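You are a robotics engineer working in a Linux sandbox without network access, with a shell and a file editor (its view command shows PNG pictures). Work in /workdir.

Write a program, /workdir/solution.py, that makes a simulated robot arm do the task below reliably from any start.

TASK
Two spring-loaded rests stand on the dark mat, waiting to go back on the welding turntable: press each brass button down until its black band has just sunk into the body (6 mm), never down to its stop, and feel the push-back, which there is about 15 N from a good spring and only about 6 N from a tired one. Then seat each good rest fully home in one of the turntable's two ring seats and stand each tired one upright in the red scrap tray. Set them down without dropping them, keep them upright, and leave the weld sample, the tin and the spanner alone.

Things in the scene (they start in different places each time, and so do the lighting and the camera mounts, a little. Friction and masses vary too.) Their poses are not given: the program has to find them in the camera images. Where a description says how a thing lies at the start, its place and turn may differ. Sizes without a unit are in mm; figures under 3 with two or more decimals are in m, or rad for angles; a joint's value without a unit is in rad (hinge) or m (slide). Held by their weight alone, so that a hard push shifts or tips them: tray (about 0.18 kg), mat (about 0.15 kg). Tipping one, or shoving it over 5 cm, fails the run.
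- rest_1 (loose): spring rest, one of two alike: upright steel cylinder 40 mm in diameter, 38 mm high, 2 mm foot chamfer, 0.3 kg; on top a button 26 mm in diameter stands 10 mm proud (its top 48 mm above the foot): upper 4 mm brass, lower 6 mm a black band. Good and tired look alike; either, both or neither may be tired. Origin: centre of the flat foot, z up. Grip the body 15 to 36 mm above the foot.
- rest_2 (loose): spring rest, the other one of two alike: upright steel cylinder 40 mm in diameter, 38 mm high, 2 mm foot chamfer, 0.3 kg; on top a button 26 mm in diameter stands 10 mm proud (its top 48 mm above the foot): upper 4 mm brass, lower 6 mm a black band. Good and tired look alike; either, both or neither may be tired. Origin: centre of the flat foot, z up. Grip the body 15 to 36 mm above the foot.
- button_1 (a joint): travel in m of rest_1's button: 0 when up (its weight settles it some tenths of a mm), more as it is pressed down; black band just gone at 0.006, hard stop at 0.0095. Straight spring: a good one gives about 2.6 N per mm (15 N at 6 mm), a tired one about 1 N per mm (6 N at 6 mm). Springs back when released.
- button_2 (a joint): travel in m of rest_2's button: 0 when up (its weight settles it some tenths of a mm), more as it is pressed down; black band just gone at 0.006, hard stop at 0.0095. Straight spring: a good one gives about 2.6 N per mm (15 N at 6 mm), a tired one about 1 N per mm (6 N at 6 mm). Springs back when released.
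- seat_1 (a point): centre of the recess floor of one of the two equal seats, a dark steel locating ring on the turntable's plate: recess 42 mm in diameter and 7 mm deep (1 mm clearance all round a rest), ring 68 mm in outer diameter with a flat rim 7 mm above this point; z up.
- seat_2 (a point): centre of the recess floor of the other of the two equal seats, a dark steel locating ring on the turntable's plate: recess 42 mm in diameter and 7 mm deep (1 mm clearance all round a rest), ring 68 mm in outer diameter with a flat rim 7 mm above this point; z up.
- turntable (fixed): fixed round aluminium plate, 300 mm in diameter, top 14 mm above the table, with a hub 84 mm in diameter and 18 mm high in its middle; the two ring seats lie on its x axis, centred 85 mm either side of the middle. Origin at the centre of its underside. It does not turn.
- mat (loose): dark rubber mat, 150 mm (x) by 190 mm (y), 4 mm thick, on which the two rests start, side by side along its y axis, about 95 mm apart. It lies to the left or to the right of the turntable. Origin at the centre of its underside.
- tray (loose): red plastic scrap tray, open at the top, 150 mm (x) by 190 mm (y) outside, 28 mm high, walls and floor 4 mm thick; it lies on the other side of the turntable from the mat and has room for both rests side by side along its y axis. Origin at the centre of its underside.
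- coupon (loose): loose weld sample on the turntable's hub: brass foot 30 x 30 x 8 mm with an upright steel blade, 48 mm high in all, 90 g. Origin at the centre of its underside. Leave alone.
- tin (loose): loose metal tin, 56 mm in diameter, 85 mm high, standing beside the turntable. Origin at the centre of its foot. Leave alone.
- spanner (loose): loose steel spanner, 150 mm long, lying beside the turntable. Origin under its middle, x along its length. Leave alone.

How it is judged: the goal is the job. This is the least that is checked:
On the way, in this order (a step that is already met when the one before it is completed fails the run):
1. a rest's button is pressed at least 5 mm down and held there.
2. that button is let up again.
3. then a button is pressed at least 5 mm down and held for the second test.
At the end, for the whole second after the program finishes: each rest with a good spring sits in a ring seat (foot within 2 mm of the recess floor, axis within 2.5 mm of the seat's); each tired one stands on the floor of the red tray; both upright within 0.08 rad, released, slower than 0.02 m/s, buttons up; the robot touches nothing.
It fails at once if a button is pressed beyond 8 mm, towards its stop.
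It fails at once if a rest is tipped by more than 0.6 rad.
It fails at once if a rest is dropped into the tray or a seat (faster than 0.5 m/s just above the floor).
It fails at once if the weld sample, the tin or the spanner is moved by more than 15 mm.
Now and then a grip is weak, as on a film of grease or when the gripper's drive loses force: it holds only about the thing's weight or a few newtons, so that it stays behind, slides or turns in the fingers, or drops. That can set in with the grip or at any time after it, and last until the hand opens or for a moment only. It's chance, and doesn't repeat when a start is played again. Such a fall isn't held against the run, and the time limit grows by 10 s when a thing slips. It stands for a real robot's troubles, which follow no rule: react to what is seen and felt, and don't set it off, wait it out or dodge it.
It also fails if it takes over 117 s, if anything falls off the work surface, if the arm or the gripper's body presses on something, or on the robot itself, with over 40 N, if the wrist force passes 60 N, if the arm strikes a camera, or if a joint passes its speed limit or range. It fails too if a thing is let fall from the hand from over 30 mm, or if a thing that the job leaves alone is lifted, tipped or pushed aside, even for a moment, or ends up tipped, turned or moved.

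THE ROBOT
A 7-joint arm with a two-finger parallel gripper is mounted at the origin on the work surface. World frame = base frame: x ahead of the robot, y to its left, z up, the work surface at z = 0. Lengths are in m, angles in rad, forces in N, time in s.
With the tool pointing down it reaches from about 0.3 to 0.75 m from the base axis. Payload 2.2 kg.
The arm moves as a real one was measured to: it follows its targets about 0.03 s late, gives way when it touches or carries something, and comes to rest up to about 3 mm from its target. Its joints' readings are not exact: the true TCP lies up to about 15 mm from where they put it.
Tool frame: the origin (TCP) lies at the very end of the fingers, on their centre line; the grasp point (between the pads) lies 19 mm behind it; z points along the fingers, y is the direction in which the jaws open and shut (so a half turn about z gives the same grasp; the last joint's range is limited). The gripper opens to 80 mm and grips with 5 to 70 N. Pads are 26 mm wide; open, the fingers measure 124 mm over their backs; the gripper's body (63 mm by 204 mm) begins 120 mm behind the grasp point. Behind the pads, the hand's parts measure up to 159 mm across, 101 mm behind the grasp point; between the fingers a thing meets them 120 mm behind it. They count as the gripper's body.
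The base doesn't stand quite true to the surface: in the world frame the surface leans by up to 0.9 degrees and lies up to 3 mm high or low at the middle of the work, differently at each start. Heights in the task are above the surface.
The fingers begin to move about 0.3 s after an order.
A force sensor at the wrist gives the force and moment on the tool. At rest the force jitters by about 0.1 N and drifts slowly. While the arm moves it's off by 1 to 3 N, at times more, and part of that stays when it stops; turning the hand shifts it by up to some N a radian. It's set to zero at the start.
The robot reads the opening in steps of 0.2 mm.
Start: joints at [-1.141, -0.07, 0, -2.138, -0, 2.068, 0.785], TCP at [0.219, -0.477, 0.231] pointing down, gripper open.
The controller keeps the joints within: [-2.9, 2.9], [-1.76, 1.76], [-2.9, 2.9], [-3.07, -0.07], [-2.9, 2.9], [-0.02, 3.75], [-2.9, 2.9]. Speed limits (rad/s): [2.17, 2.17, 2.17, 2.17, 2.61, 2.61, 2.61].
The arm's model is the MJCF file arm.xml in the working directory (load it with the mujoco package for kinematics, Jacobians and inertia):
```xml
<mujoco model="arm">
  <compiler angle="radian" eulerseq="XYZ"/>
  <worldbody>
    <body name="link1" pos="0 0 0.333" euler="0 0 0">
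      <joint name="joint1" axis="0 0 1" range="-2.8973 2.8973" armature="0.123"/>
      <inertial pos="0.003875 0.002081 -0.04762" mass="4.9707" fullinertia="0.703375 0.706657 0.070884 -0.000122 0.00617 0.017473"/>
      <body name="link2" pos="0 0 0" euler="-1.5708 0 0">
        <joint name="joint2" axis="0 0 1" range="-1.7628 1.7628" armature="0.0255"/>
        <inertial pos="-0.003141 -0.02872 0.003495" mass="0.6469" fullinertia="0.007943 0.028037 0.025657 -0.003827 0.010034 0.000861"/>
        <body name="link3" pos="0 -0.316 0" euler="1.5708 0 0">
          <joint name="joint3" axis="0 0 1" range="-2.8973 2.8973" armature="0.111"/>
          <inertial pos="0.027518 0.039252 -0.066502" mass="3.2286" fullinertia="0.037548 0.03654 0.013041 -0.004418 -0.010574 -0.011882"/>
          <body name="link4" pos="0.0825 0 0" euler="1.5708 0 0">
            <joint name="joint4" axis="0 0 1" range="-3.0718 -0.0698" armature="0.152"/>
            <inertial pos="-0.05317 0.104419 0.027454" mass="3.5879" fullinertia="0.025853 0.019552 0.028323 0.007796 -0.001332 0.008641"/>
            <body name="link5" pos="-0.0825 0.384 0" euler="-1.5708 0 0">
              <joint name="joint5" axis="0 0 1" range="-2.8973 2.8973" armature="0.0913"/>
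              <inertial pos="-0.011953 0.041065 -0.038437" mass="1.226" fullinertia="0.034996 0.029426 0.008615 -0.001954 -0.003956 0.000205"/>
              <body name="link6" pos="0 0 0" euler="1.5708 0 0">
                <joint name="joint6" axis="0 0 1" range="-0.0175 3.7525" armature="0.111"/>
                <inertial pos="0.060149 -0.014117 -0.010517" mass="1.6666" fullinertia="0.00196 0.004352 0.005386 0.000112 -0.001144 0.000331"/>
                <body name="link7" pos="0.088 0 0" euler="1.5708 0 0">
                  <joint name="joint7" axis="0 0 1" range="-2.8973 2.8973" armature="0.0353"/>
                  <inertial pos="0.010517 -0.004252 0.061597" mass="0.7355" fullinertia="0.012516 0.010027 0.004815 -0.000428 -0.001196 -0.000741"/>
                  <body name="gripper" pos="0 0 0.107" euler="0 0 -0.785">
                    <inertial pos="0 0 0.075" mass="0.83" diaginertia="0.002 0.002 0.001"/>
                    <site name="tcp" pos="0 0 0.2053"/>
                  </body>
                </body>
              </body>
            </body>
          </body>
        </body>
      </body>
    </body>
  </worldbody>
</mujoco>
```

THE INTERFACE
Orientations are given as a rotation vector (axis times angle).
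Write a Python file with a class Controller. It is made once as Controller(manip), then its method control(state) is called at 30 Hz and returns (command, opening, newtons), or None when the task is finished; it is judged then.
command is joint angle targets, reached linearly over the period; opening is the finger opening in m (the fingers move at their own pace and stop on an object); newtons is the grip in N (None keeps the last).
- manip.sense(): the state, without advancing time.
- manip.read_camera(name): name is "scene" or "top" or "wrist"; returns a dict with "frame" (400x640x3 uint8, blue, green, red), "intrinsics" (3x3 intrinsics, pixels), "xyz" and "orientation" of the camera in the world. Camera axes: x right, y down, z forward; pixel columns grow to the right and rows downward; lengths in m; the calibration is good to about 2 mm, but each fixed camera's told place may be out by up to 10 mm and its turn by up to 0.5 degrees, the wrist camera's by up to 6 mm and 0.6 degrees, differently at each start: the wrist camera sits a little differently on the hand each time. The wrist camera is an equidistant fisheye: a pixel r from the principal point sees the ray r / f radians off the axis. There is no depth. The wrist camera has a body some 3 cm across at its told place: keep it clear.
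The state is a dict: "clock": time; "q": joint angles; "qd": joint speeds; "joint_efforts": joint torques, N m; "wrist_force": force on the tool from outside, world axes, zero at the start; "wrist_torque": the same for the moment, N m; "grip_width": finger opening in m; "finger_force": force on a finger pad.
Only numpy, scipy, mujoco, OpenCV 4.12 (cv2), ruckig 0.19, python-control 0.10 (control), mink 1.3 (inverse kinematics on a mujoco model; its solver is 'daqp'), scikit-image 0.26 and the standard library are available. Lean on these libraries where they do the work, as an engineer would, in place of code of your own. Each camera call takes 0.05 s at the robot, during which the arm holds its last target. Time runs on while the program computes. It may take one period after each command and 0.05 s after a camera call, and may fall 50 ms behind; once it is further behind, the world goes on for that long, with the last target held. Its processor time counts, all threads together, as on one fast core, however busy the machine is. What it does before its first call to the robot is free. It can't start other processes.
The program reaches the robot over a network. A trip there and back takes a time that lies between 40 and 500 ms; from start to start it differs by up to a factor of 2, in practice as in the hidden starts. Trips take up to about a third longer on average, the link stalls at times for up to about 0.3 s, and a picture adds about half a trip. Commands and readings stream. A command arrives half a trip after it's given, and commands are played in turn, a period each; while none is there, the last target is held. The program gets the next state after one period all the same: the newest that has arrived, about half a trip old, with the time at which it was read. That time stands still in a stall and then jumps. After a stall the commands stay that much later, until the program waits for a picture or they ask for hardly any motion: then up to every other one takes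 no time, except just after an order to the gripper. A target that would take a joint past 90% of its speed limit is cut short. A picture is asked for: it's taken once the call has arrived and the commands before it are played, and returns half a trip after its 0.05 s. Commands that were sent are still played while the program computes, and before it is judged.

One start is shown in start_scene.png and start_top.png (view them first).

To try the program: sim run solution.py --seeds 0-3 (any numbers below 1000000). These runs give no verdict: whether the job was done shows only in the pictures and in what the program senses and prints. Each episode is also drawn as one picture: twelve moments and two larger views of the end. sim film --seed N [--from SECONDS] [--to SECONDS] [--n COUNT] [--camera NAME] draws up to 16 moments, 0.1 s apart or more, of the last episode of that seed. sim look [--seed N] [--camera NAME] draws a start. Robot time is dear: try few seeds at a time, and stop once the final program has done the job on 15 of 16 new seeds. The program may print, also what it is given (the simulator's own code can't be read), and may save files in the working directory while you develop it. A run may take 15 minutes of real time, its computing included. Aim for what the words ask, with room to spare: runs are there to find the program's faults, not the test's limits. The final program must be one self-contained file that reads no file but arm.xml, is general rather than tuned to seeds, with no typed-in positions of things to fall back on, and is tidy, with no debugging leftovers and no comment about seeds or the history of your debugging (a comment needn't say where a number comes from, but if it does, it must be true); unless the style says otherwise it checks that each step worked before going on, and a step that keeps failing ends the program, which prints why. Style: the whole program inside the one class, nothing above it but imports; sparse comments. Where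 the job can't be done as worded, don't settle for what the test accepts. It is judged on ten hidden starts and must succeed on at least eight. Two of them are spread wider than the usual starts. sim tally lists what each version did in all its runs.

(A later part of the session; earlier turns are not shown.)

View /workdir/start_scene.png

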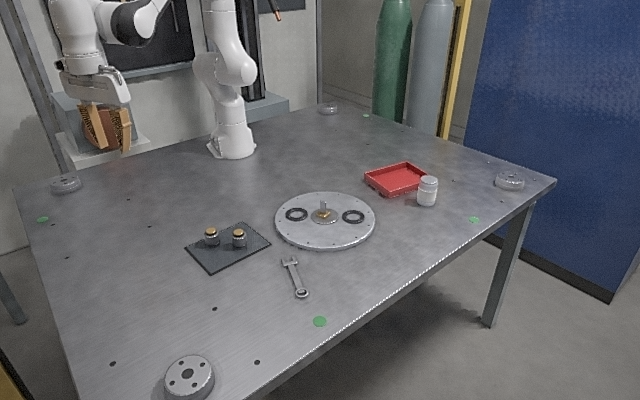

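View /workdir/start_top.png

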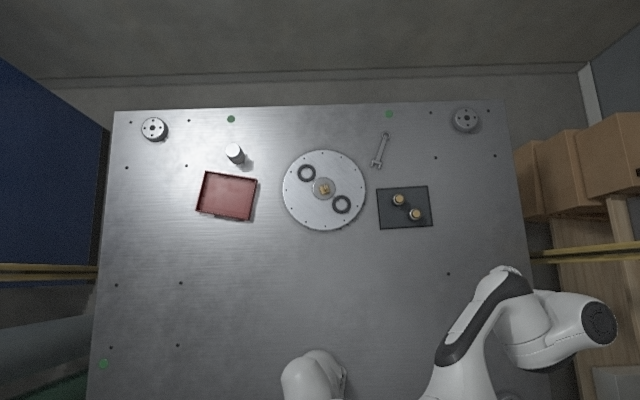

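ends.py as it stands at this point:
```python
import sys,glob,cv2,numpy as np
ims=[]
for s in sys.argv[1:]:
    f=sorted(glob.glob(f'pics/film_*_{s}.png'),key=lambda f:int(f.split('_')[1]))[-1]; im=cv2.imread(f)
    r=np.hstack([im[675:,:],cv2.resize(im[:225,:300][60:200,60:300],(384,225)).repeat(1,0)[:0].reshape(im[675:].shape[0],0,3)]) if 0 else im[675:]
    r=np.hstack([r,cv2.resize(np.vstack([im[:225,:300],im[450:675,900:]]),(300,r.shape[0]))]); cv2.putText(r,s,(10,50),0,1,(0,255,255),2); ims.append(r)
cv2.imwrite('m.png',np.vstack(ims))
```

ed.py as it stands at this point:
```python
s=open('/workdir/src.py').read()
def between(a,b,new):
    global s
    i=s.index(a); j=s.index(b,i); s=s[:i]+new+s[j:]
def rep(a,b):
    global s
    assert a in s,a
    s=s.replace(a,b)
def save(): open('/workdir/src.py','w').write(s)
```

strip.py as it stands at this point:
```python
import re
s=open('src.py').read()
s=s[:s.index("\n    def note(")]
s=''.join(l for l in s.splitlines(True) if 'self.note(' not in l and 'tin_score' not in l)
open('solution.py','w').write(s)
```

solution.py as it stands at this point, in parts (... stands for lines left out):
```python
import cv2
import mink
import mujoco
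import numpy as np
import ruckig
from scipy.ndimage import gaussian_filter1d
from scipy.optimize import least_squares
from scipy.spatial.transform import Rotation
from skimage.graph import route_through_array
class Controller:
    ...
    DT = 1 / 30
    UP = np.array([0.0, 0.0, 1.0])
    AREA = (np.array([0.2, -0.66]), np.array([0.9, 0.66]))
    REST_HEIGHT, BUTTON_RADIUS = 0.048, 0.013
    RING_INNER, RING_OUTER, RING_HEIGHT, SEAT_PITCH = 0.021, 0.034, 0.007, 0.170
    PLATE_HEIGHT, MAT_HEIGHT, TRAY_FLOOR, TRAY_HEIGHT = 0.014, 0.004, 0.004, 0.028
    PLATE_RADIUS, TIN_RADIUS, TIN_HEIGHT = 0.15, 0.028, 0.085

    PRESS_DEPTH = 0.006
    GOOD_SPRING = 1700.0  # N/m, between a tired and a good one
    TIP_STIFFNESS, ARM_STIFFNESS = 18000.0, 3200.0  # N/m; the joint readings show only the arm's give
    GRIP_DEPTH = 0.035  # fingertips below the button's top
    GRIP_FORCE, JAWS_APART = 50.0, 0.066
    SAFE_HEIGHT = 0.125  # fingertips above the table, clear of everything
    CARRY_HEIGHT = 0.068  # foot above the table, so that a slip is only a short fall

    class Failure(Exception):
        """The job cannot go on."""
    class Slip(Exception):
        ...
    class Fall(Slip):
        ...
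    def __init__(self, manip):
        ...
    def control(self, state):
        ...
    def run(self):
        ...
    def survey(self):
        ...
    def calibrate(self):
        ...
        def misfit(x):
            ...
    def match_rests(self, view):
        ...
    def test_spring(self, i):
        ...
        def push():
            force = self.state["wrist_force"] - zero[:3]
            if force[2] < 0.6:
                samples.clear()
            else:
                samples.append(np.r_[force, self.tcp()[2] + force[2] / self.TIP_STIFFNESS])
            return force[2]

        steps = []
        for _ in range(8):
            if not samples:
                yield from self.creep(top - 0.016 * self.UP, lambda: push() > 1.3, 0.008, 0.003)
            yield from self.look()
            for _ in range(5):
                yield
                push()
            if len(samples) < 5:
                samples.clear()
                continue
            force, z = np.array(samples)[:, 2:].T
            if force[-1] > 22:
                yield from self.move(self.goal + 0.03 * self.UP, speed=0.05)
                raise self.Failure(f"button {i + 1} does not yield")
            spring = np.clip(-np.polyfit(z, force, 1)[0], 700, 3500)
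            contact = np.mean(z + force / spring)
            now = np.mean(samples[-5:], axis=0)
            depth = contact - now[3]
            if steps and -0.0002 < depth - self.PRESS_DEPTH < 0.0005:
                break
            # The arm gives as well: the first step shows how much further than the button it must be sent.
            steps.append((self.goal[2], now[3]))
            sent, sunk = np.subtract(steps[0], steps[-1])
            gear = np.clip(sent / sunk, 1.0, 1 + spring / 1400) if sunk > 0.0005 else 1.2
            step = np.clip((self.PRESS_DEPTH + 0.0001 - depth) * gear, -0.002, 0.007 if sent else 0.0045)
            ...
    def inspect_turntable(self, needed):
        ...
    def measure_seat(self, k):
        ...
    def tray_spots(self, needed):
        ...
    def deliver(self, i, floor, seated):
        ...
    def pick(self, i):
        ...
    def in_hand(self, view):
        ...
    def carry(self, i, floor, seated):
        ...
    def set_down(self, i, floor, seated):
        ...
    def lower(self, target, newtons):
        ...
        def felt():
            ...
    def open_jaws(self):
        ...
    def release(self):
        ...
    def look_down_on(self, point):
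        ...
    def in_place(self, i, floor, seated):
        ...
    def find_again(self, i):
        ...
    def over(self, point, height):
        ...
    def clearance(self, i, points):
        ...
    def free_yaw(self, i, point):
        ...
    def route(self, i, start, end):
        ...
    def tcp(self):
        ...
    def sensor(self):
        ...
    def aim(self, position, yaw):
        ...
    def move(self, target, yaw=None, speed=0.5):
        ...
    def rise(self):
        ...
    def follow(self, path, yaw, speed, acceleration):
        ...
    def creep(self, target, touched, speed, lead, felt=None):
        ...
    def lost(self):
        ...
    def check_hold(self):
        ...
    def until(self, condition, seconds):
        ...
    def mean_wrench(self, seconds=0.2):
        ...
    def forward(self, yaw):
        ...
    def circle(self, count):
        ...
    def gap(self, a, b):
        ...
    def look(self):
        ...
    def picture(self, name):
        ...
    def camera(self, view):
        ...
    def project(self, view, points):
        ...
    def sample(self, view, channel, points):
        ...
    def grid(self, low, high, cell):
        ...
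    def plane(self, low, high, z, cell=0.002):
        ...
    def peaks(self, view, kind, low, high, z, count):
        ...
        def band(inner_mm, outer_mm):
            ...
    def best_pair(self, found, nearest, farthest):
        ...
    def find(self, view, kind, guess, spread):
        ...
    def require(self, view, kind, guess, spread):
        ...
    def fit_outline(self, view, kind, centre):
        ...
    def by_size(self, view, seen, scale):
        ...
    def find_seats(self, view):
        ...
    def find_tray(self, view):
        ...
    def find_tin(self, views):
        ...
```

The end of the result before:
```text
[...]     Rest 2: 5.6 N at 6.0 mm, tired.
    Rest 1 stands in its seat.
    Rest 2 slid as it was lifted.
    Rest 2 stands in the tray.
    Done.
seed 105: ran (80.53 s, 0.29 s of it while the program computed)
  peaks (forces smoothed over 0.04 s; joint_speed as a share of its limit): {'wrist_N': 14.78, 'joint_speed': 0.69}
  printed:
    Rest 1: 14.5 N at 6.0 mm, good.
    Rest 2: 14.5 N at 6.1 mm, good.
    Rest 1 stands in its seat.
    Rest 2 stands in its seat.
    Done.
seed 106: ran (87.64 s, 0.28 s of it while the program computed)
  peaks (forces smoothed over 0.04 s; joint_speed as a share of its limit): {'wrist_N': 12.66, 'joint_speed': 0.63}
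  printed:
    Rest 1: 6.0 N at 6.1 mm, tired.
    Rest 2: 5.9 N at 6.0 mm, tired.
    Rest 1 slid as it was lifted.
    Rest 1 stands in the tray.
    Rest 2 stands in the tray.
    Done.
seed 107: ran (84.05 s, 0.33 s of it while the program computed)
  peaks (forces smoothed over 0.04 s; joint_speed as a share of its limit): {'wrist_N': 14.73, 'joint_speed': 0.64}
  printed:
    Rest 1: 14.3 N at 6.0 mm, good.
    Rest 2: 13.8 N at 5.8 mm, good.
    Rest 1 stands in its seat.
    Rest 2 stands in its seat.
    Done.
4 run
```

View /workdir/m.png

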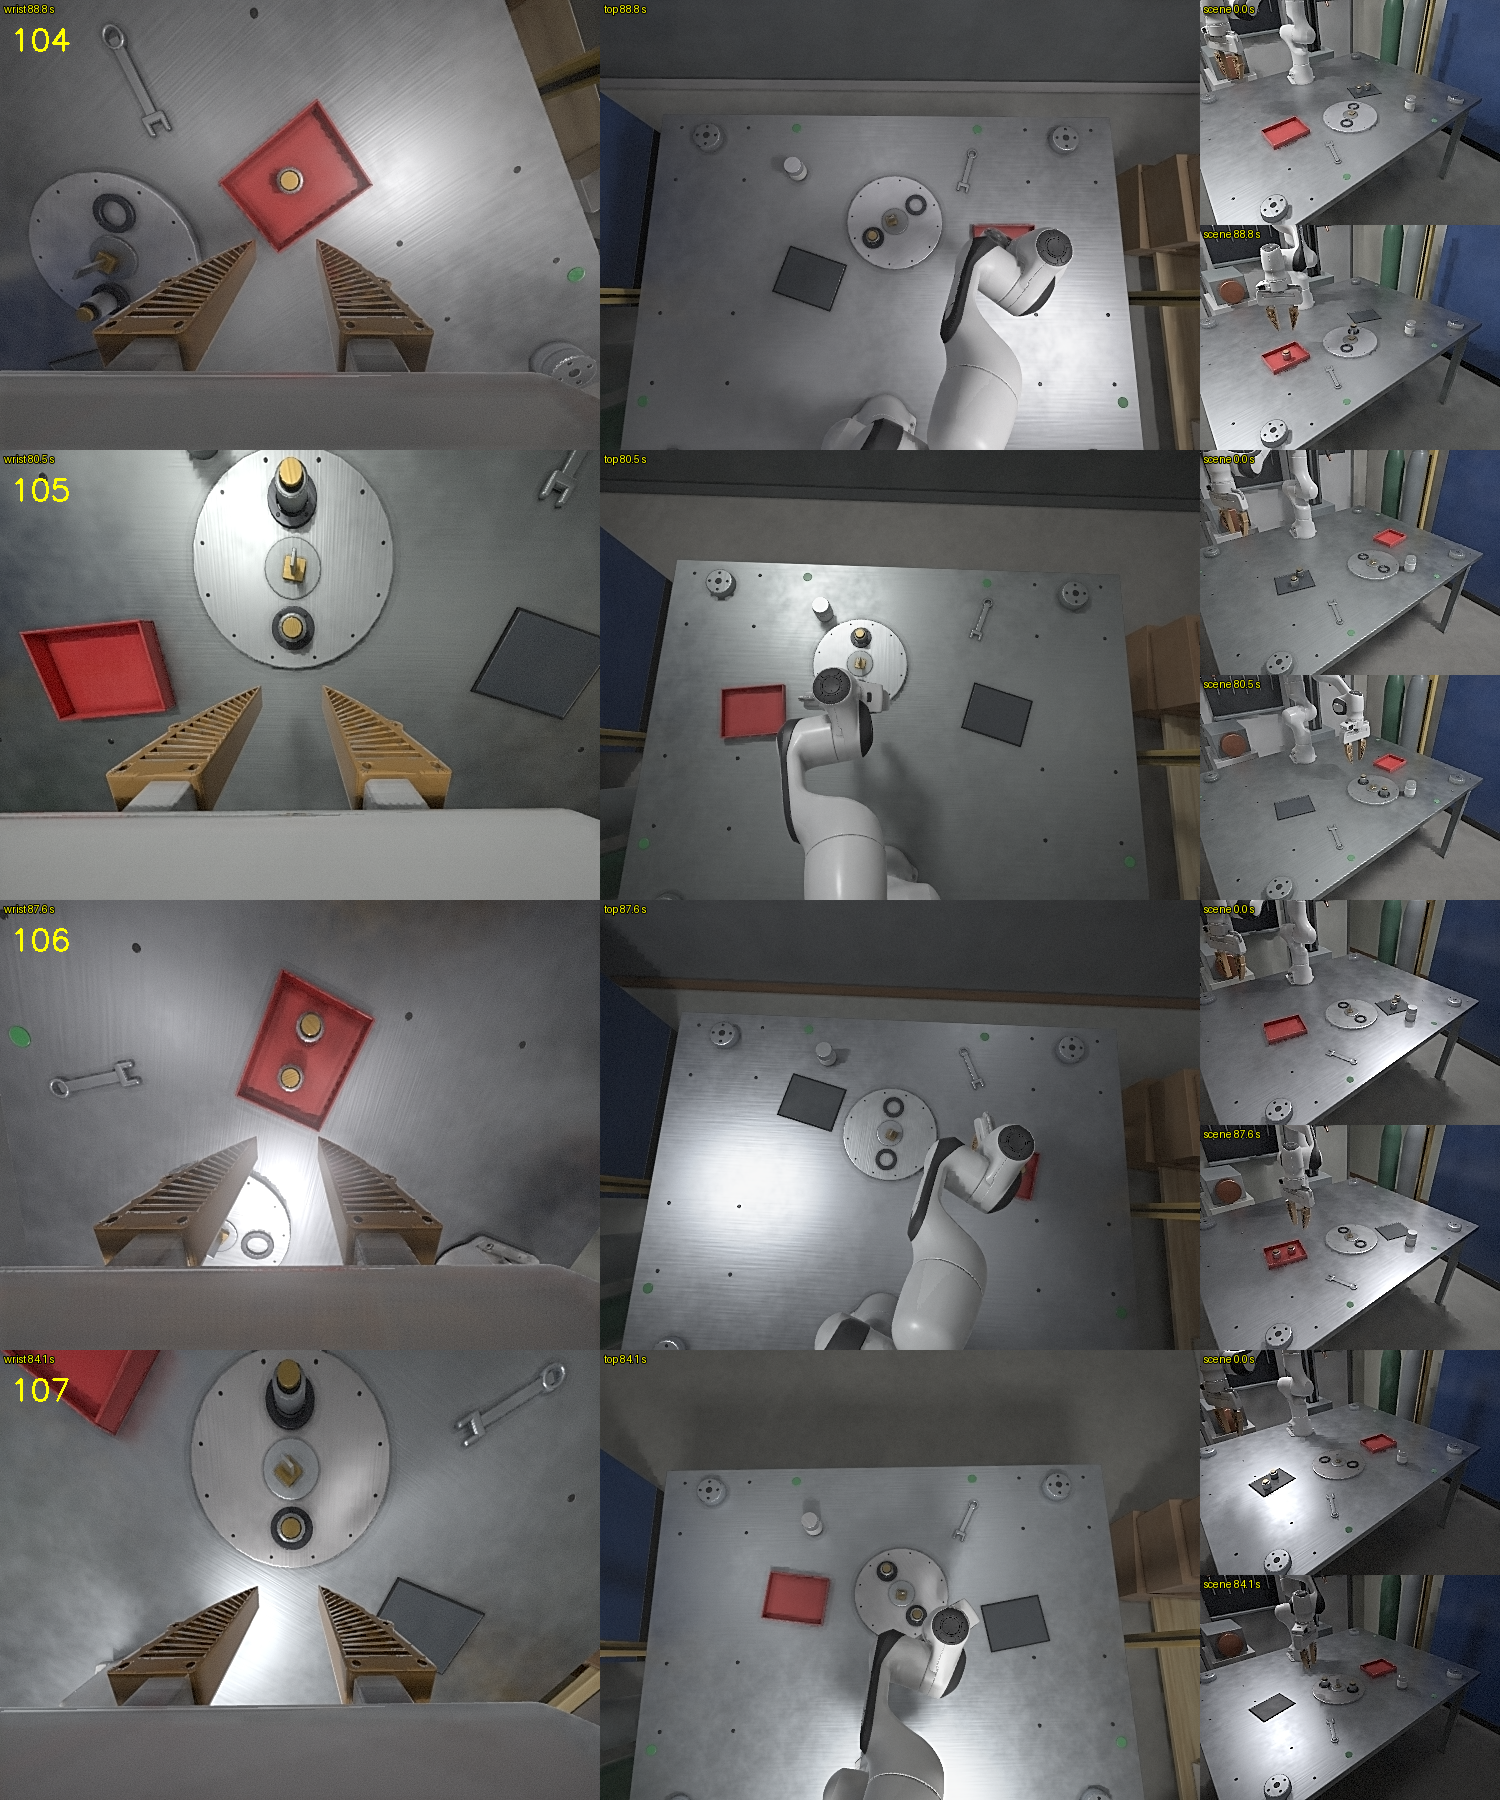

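```bash
cd /workdir; sim film --seed 106 --from 40 --to 55 --n 16 --camera wrist | tee f.txt; cp $(grep -o '/workdir/pics/[^ ]*png' f.txt) p.png; sim run solution.py --seeds 108-111 | grep -v drawn; python ends.py 108 109 110 111
```

View /workdir/p.png

View /workdir/m.png

```text
picture: /workdir/pics/part_0_106.png
seed 108: ran (77.16 s, 0.32 s of it while the program computed)
  peaks (forces smoothed over 0.04 s; joint_speed as a share of its limit): {'wrist_N': 14.51, 'joint_speed': 0.61}
  printed:
    Rest 1: 14.0 N at 5.9 mm, good.
    Rest 2: 5.9 N at 6.0 mm, tired.
    Rest 1 stands in its seat.
    Rest 2 stands in the tray.
    Done.
seed 109: ran (73.73 s, 0.29 s of it while the program computed)
  peaks (forces smoothed over 0.04 s; joint_speed as a share of its limit): {'wrist_N': 14.43, 'joint_speed': 0.62}
  printed:
    Rest 1: 14.2 N at 5.8 mm, good.
    Rest 2: 6.0 N at 6.1 mm, tired.
    Rest 1 stands in its seat.
    Rest 2 stands in the tray.
    Done.
seed 110: ran (77.23 s, 0.3 s of it while the program computed)
  peaks (forces smoothed over 0.04 s; joint_speed as a share of its limit): {'wrist_N': 14.06, 'joint_speed': 0.58}
  printed:
    Rest 1: 5.6 N at 6.1 mm, tired.
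    Rest 2: 14.0 N at 6.0 mm, good.
    Rest 1 stands in the tray.
    Rest 2 stands in its seat.
    Done.
seed 111: ran (79.81 s, 0.28 s of it while the program computed)
  peaks (forces smoothed over 0.04 s; joint_speed as a share of its limit): {'wrist_N': 14.01, 'joint_speed': 0.71}
  printed:
    Rest 1: 13.7 N at 5.9 mm, good.
    Rest 2: 13.8 N at 5.9 mm, good.
    Rest 1 stands in its seat.
    Rest 2 stands in its seat.
    Done.
4 run
```

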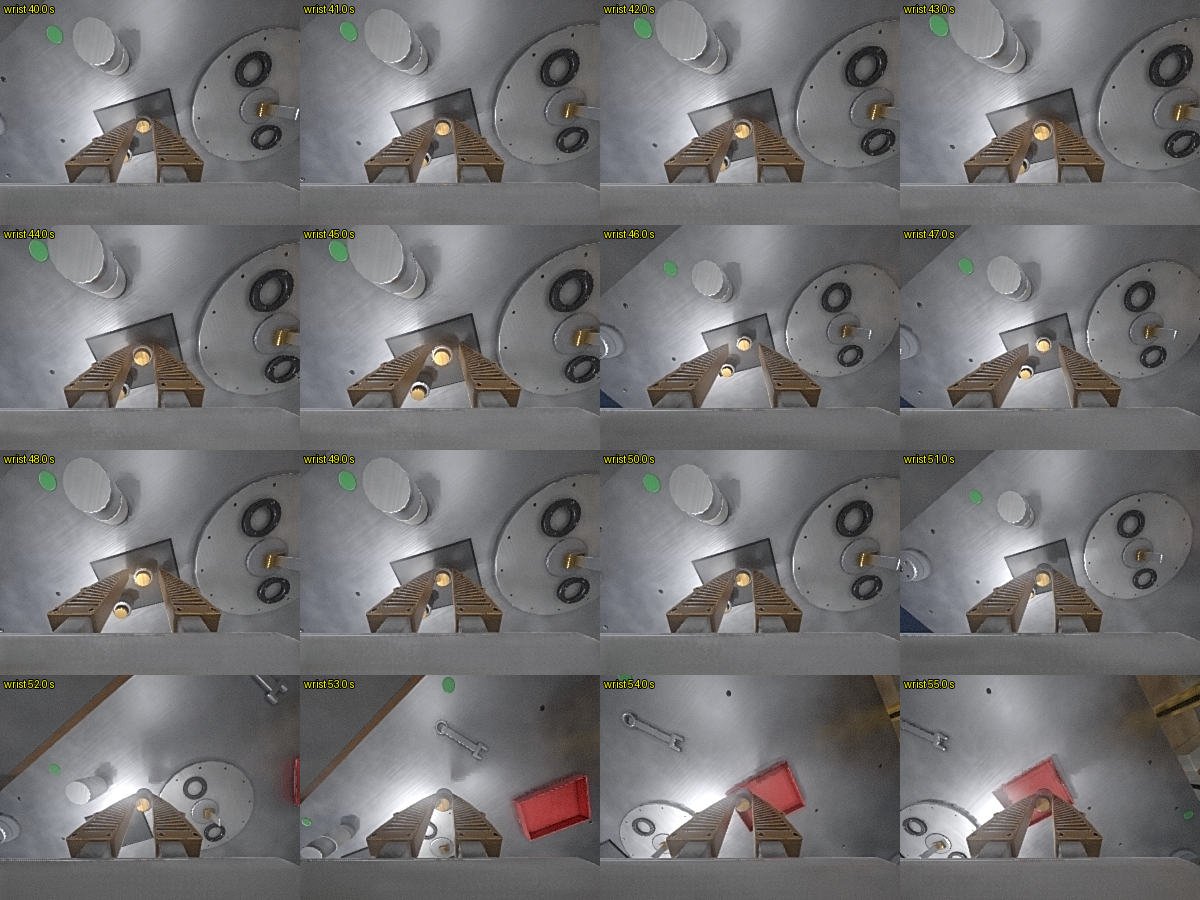

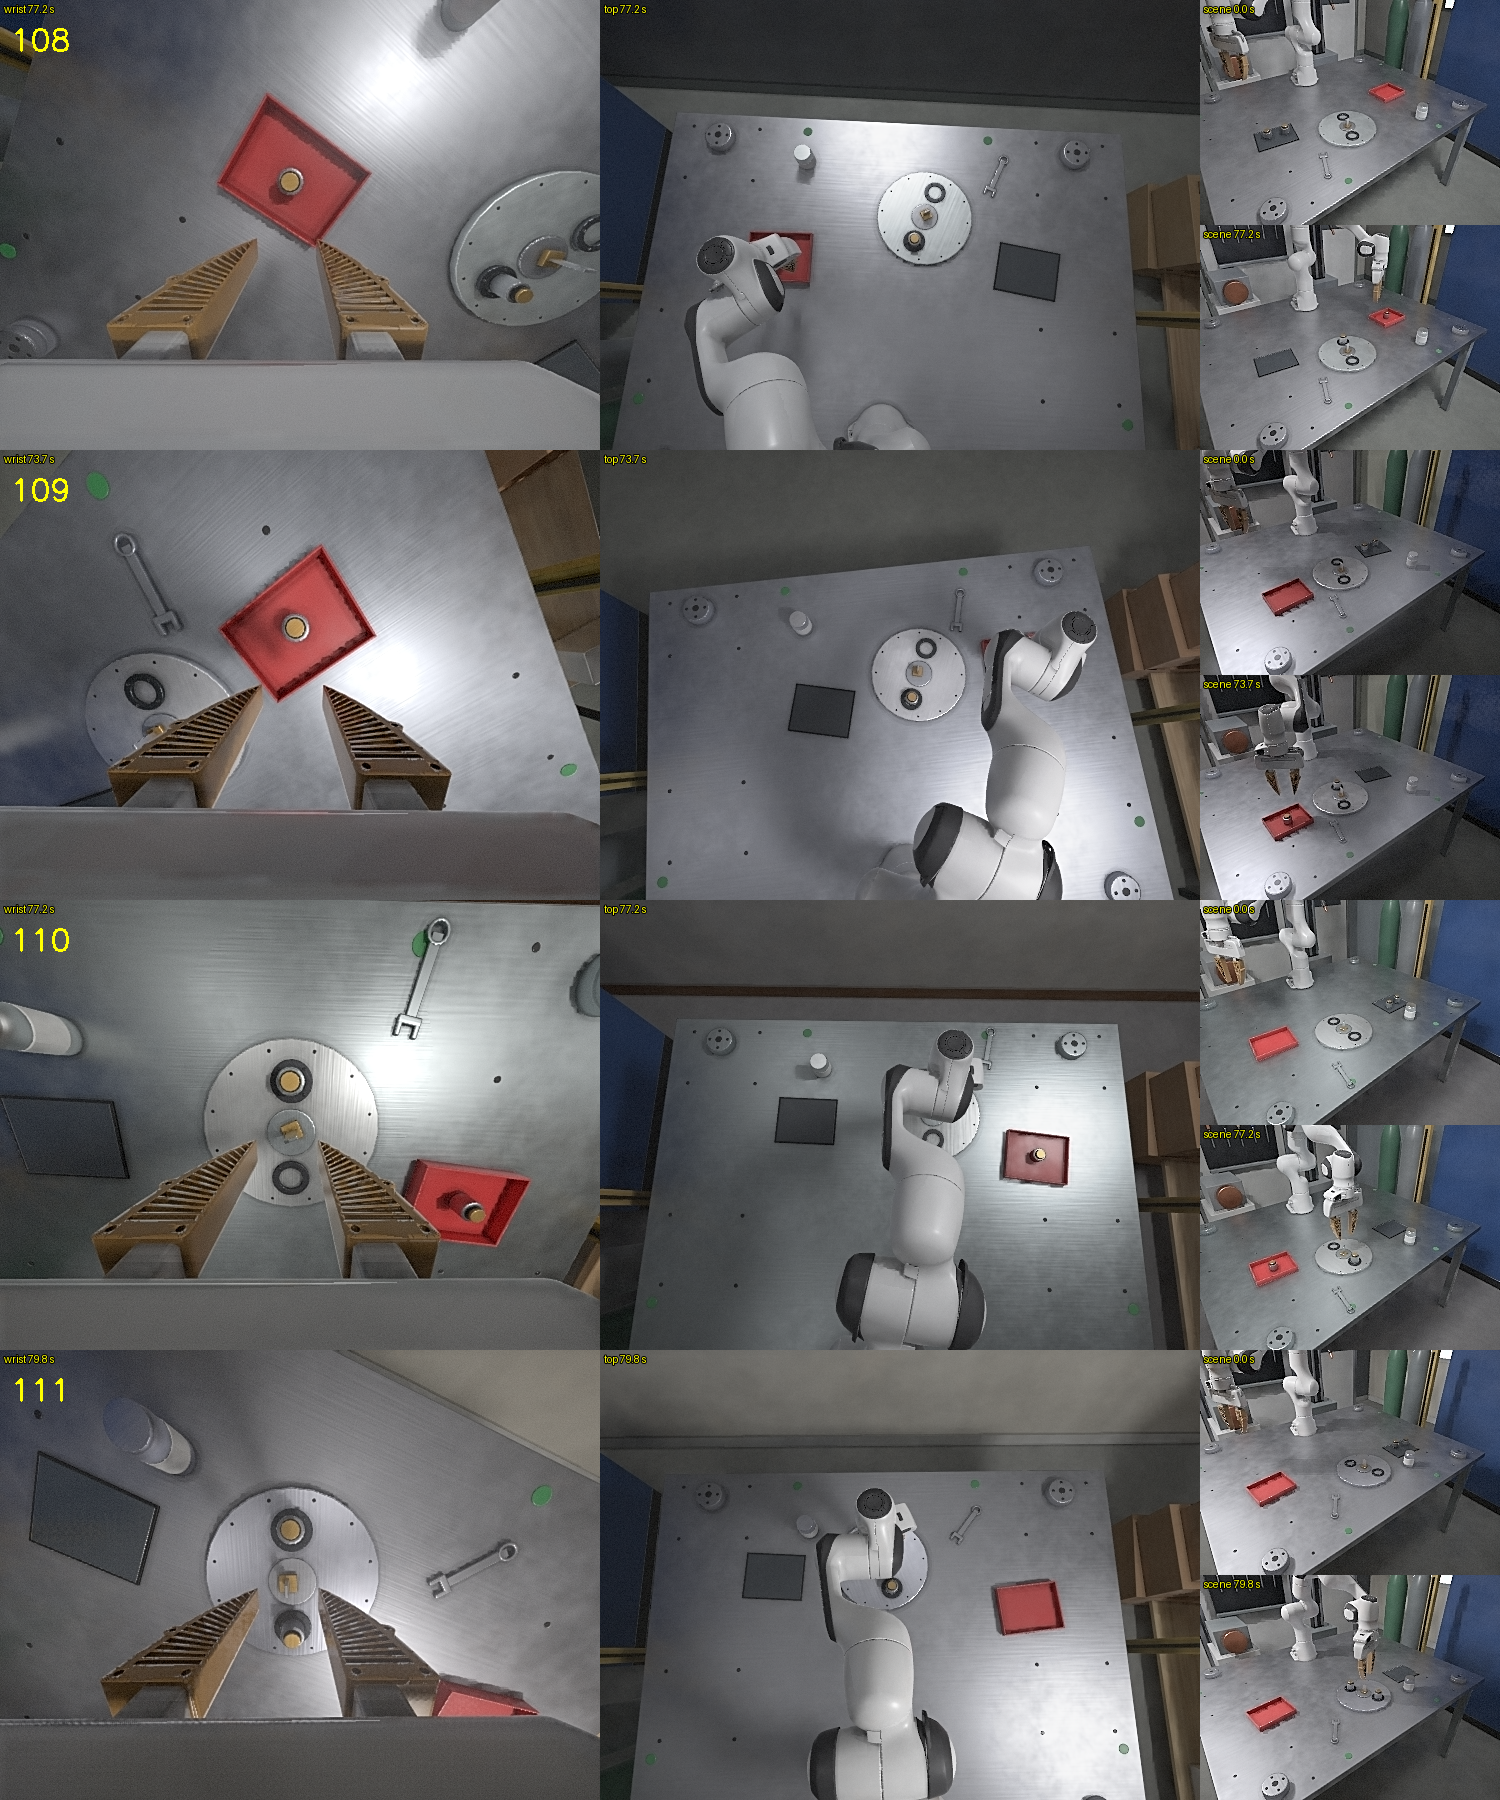

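```bash
cd /workdir; sim run solution.py --seeds 112-115 | grep -v drawn; python ends.py 112 113 114 115; sim tally
```

View /workdir/m.png

```text
seed 112: ran (78.75 s, 0.3 s of it while the program computed)
  peaks (forces smoothed over 0.04 s; joint_speed as a share of its limit): {'wrist_N': 8.23, 'joint_speed': 0.58}
  printed:
    Rest 1: 6.0 N at 6.1 mm, tired.
    Rest 2: 5.9 N at 6.1 mm, tired.
    Rest 1 stands in the tray.
    Rest 2 stands in the tray.
    Done.
seed 113: ran (75.24 s, 0.28 s of it while the program computed)
  peaks (forces smoothed over 0.04 s; joint_speed as a share of its limit): {'wrist_N': 14.16, 'joint_speed': 0.64}
  printed:
    Rest 1: 5.6 N at 6.1 mm, tired.
    Rest 2: 14.0 N at 5.9 mm, good.
    Rest 1 stands in the tray.
    Rest 2 stands in its seat.
    Done.
seed 114: ran (73.18 s, 0.29 s of it while the program computed)
  peaks (forces smoothed over 0.04 s; joint_speed as a share of its limit): {'wrist_N': 14.89, 'joint_speed': 0.65}
  printed:
    Rest 1: 5.8 N at 5.9 mm, tired.
    Rest 2: 14.6 N at 6.0 mm, good.
    Rest 1 stands in the tray.
    Rest 2 stands in its seat.
    Done.
seed 115: ran (81.58 s, 0.28 s of it while the program computed)
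  peaks (forces smoothed over 0.04 s; joint_speed as a share of its limit): {'wrist_N': 14.67, 'joint_speed': 0.61}
  printed:
    Rest 1: 5.6 N at 6.0 mm, tired.
    Rest 2: 14.5 N at 6.0 mm, good.
    Rest 1 stands in the tray.
    Rest 2 stands in its seat.
    Done.
4 run
version 1, probe0.py: 3 runs, on seeds 1-3; peak wrist force 0 N, highest fall 0 mm, largest shift of a thing to be left alone 0 mm
version 2, probe1.py: 1 runs, on seeds 1; peak wrist force 3 N, highest fall 0 mm, largest shift of a thing to be left alone 0 mm
version 3, dev.py: 1 runs, on seeds 1; peak wrist force 6 N, highest fall 0 mm, largest shift of a thing to be left alone 0 mm
version 4, dev2.py: 1 runs, on seeds 1; peak wrist force 24 N, highest fall 0 mm, largest shift of a thing to be left alone 0 mm
version 5, dev.py: 2 runs, on seeds 2-3; peak wrist force 14 N, highest fall 0 mm, largest shift of a thing to be left alone 0 mm
version 6, dev.py: 4 runs, on seeds 4-7; peak wrist force 15 N, highest fall 0 mm, largest shift of a thing to be left alone 0 mm
version 7, devA.py: 1 runs, on seeds 2; peak wrist force 15 N, highest fall 0 mm, largest shift of a thing to be left alone 0 mm
version 8, devB.py: 1 runs, on seeds 4; peak wrist force 15 N, highest fall 27 mm, largest shift of a thing to be left alone 0 mm
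version 9, solution.py as it stands: 16 runs, on seeds 100-115; peak wrist force 15 N, highest fall 0 mm, largest shift of a thing to be left alone 0 mm
```

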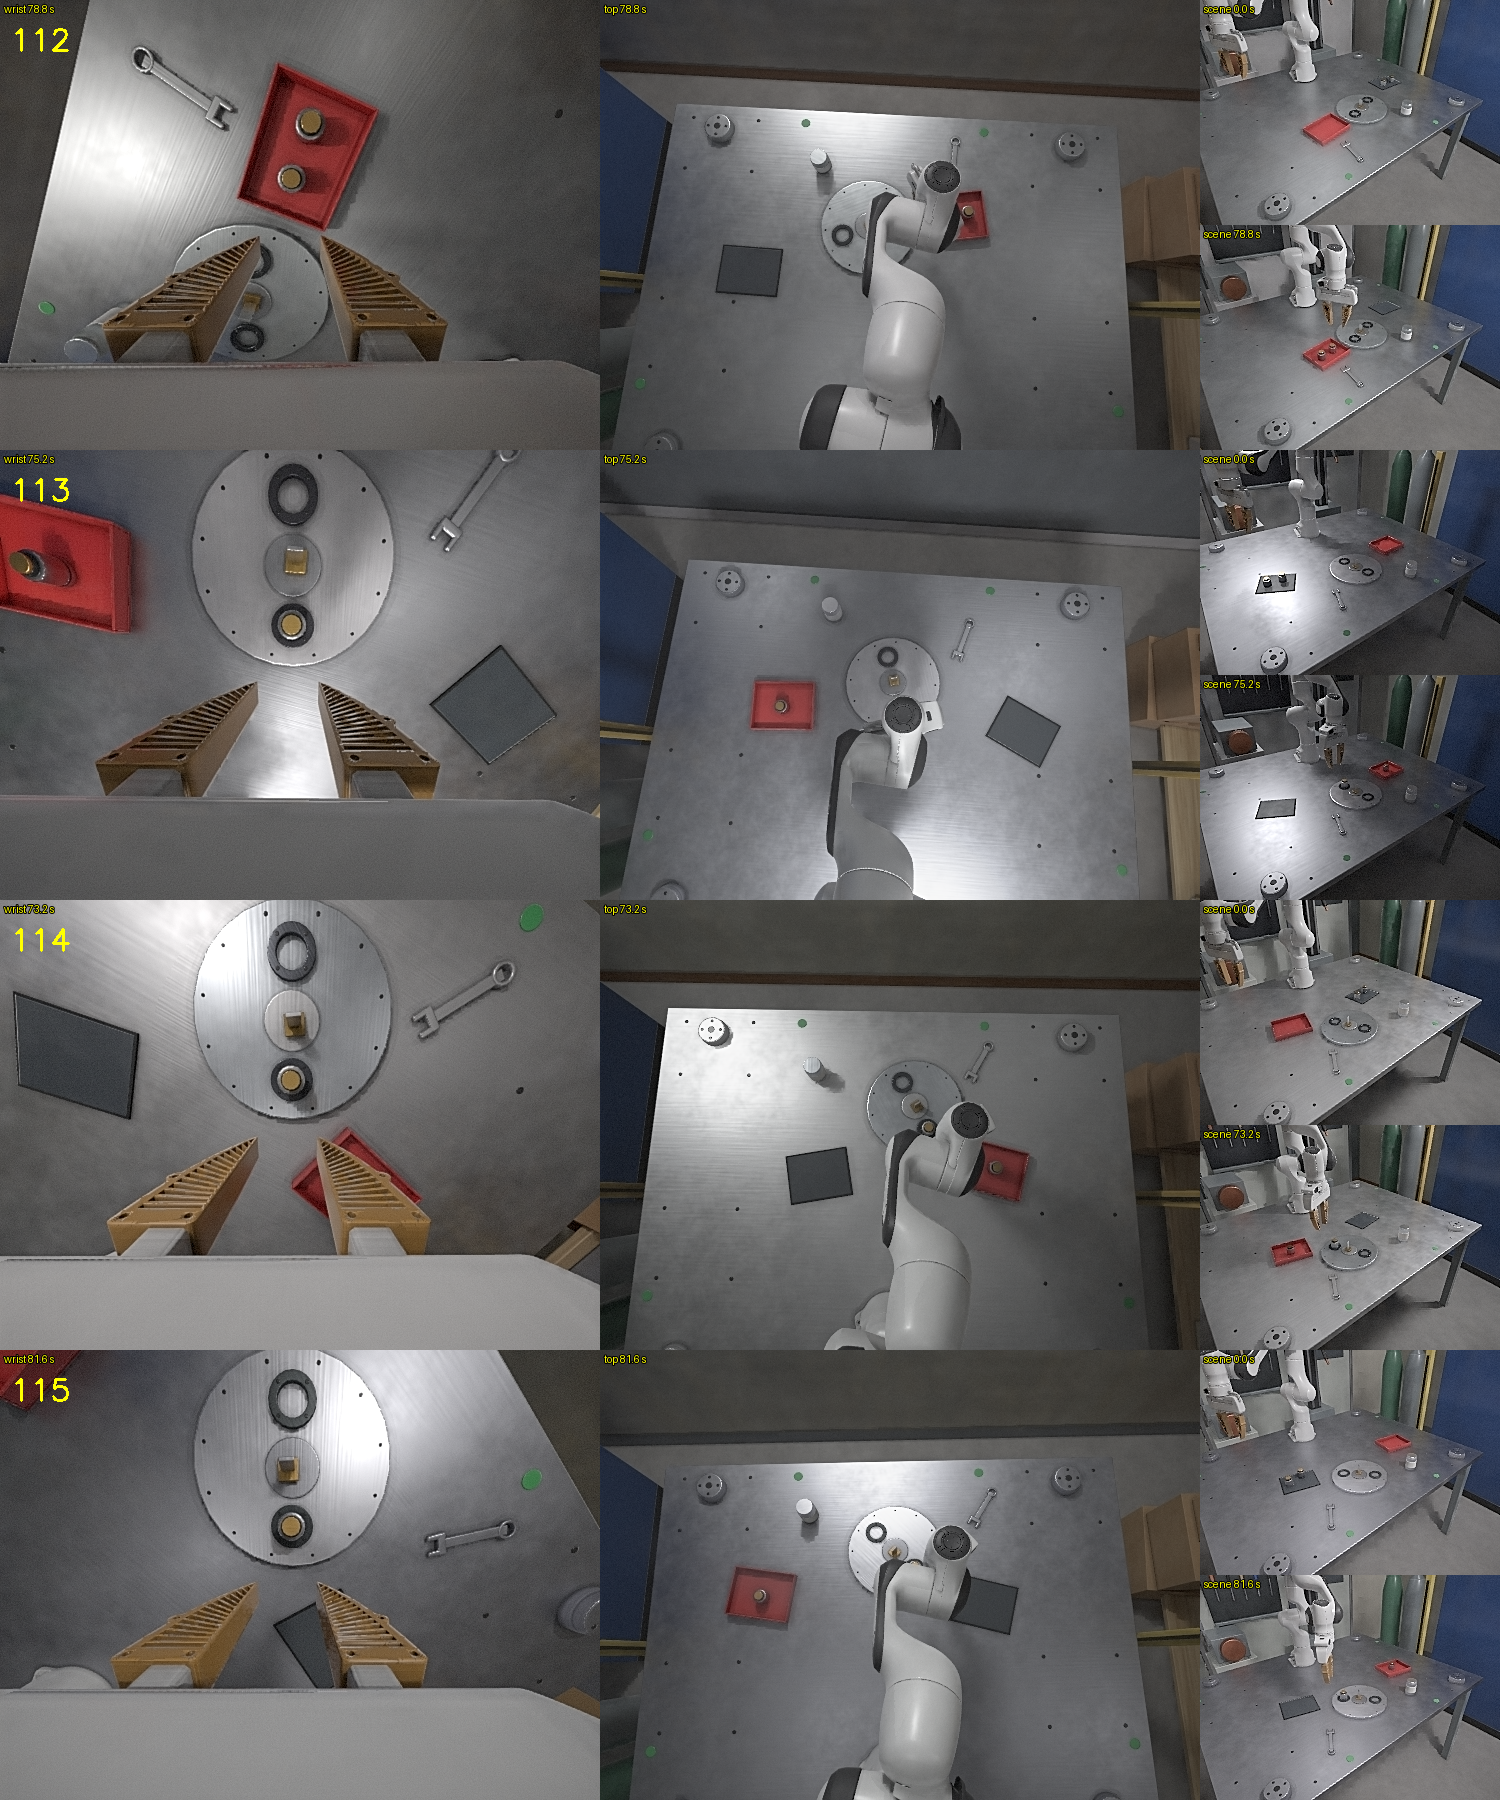

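```bash
cd /workdir; cat > probe3.py <<'E'
_B=Controller
class Controller(_B):
    def run(s):
        yield from s.survey(); yield from s.calibrate()
        s.springs.append((yield from s.test_spring(0)))
        s.opening=.066; top=s.rests[0]
        yield from s.until(lambda:False,1)
        top=s.require((yield from s.look()),'button',top,.02)[0]
        s.opening=.031
        yield from s.move(top+.004*s.UP,speed=.05); yield from s.until(lambda:False,1)
        w,_=yield from s.lower(top-.02*s.UP,1.5)
        R=[]
        for k in range(5):
            yield from s.look(); w=yield from s.mean_wrench(.3); R.append((w[2],(s.tcp()[2]-top[2])*1e3)); print(w[:3],R[-1],s.state['grip_width'])
            if w[2]>14: break
            yield from s.move(s.goal+np.r_[w[:2]/3200,-.0015],speed=.01)
        print('mm per N',np.polyfit(*np.array(R).T,1))
        yield from s.move(top+.03*s.UP,speed=.03); s.tag='sh'
E
cat src.py devtail.py probe3.py > dev3.py; sim run dev3.py --seeds 2,5 || sim run dev3.py --seeds 2
```

```text
seed 2: ran (33.37 s, 0.33 s of it while the program computed)
  peaks (forces smoothed over 0.04 s; joint_speed as a share of its limit): {'wrist_N': 15.44, 'joint_speed': 0.61}
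  printed:
    9.4 P6 calib [ 1.237 -5.989 -0.87  -1.789 -9.22  -0.985] [ 0.601 -0.301  0.04   0.553 -0.393  0.039] 1.996
    14.4 P8 press 2121.276 1.458 [-0.605  0.493  3.09 ] [ 0.171 -1.161 -1.623]
    15.6 P9 press 2299.364 3.221 [-1.586  0.973  7.532] [-0.04  -0.991 -4.023]
    17.2 P10 press 2363.731 6.006 [-2.365  1.42  14.181] [-0.473 -0.723 -7.768]
    Rest 1: 14.2 N at 6.0 mm, good.
    19.0 P10 dz 3.650
    [-1.077  0.811  5.399] (np.float64(5.39875629533474), np.float64(-10.482780768946625)) 0.030962
    [-1.358  0.804  7.352] (np.float64(7.351515237194014), np.float64(-10.698711001979389)) 0.030962
    [-1.876  0.954 10.257] (np.float64(10.256535457323496), np.float64(-10.97835191122723)) 0.030962
    [-2.162  1.206 13.263] (np.float64(13.262917644805093), np.float64(-11.264951407239959)) 0.030962
    [-2.072  1.013 15.379] (np.float64(15.379489580751592), np.float64(-11.434546461988438)) 0.030962
    mm per N [-0.095 -9.986]
    file d/r_sh.pkl
seed 5: ran (33.48 s, 0.32 s of it while the program computed)
  peaks (forces smoothed over 0.04 s; joint_speed as a share of its limit): {'wrist_N': 15.03, 'joint_speed': 0.59}
  printed:
    10.8 P6 calib [-0.164  2.073  0.374 -3.599 -4.219 -0.878] [0.369 0.354 0.046 0.433 0.414 0.046] 0.844
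    15.6 P8 press 2223.648 1.555 [-0.874 -0.509  3.456] [ 1.18  -0.295 -1.716]
    16.9 P9 press 2314.799 3.575 [-1.512 -1.185  8.264] [ 0.853 -0.479 -3.894]
    18.2 P10 press 2356.767 5.937 [-2.344 -1.85  14.039] [ 0.389 -0.837 -6.684]
    Rest 1: 14.1 N at 5.9 mm, good.
    20.0 P10 dz 5.787
    [-1.346 -2.314  5.292] (np.float64(5.292028015445786), np.float64(-10.514495581811778)) 0.030962
    [-1.714 -2.656  8.609] (np.float64(8.608506625920283), np.float64(-10.824000644400423)) 0.030962
    [-2.05  -2.819 12.403] (np.float64(12.403010083941005), np.float64(-11.150249580005017)) 0.030962
    [-1.949 -2.696 14.962] (np.float64(14.962301746015632), np.float64(-11.35029185464992)) 0.030962
    mm per N [ -0.087 -10.067]
    file d/r_sh.pkl
seed 2 drawn, picture: /workdir/pics/film_32_2.png
seed 5 drawn, picture: /workdir/pics/film_32_5.png
2 run
```

```bash
cd /workdir; python - <<'E'
from ed import *
rep("    TIP_STIFFNESS, ARM_STIFFNESS = 18000.0, 3200.0  # N/m; the joint readings show only the arm's give\n",
"    ARM_STIFFNESS = 3200.0  # N/m\n    TIP_STIFFNESS = 11000.0  # N/m, fingertips and mat together: give that the joint readings do not show\n")
rep("0.007 if sent else 0.0045","0.008 if sent else 0.0055")
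save()
E
python strip.py; sim run solution.py --seeds 200-203 | grep -v drawn; python ends.py 200 201 202 203
```

View /workdir/m.png

```text
seed 200: ran (77.97 s, 0.3 s of it while the program computed)
  peaks (forces smoothed over 0.04 s; joint_speed as a share of its limit): {'wrist_N': 16.31, 'joint_speed': 0.59}
  printed:
    Rest 1: 15.9 N at 6.2 mm, good.
    Rest 2: 5.9 N at 6.1 mm, tired.
    Rest 1 stands in its seat.
    Rest 2 stands in the tray.
    Done.
seed 201: ran (69.73 s, 0.3 s of it while the program computed)
  peaks (forces smoothed over 0.04 s; joint_speed as a share of its limit): {'wrist_N': 6.99, 'joint_speed': 0.59}
  printed:
    Rest 1: 5.9 N at 5.9 mm, tired.
    Rest 2: 5.8 N at 6.1 mm, tired.
    Rest 1 stands in the tray.
    Rest 2 stands in the tray.
    Done.
seed 202: ran (79.33 s, 0.3 s of it while the program computed)
  peaks (forces smoothed over 0.04 s; joint_speed as a share of its limit): {'wrist_N': 16.62, 'joint_speed': 0.67}
  printed:
    Rest 1: 16.1 N at 5.9 mm, good.
    Rest 2: 16.2 N at 6.0 mm, good.
    Rest 1 stands in its seat.
    Rest 2 stands in its seat.
    Done.
seed 203: ran (77.92 s, 0.29 s of it while the program computed)
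  peaks (forces smoothed over 0.04 s; joint_speed as a share of its limit): {'wrist_N': 15.92, 'joint_speed': 0.61}
  printed:
    Rest 1: 15.5 N at 5.9 mm, good.
    Rest 2: 6.2 N at 6.1 mm, tired.
    Rest 1 stands in its seat.
    Rest 2 stands in the tray.
    Done.
4 run
```

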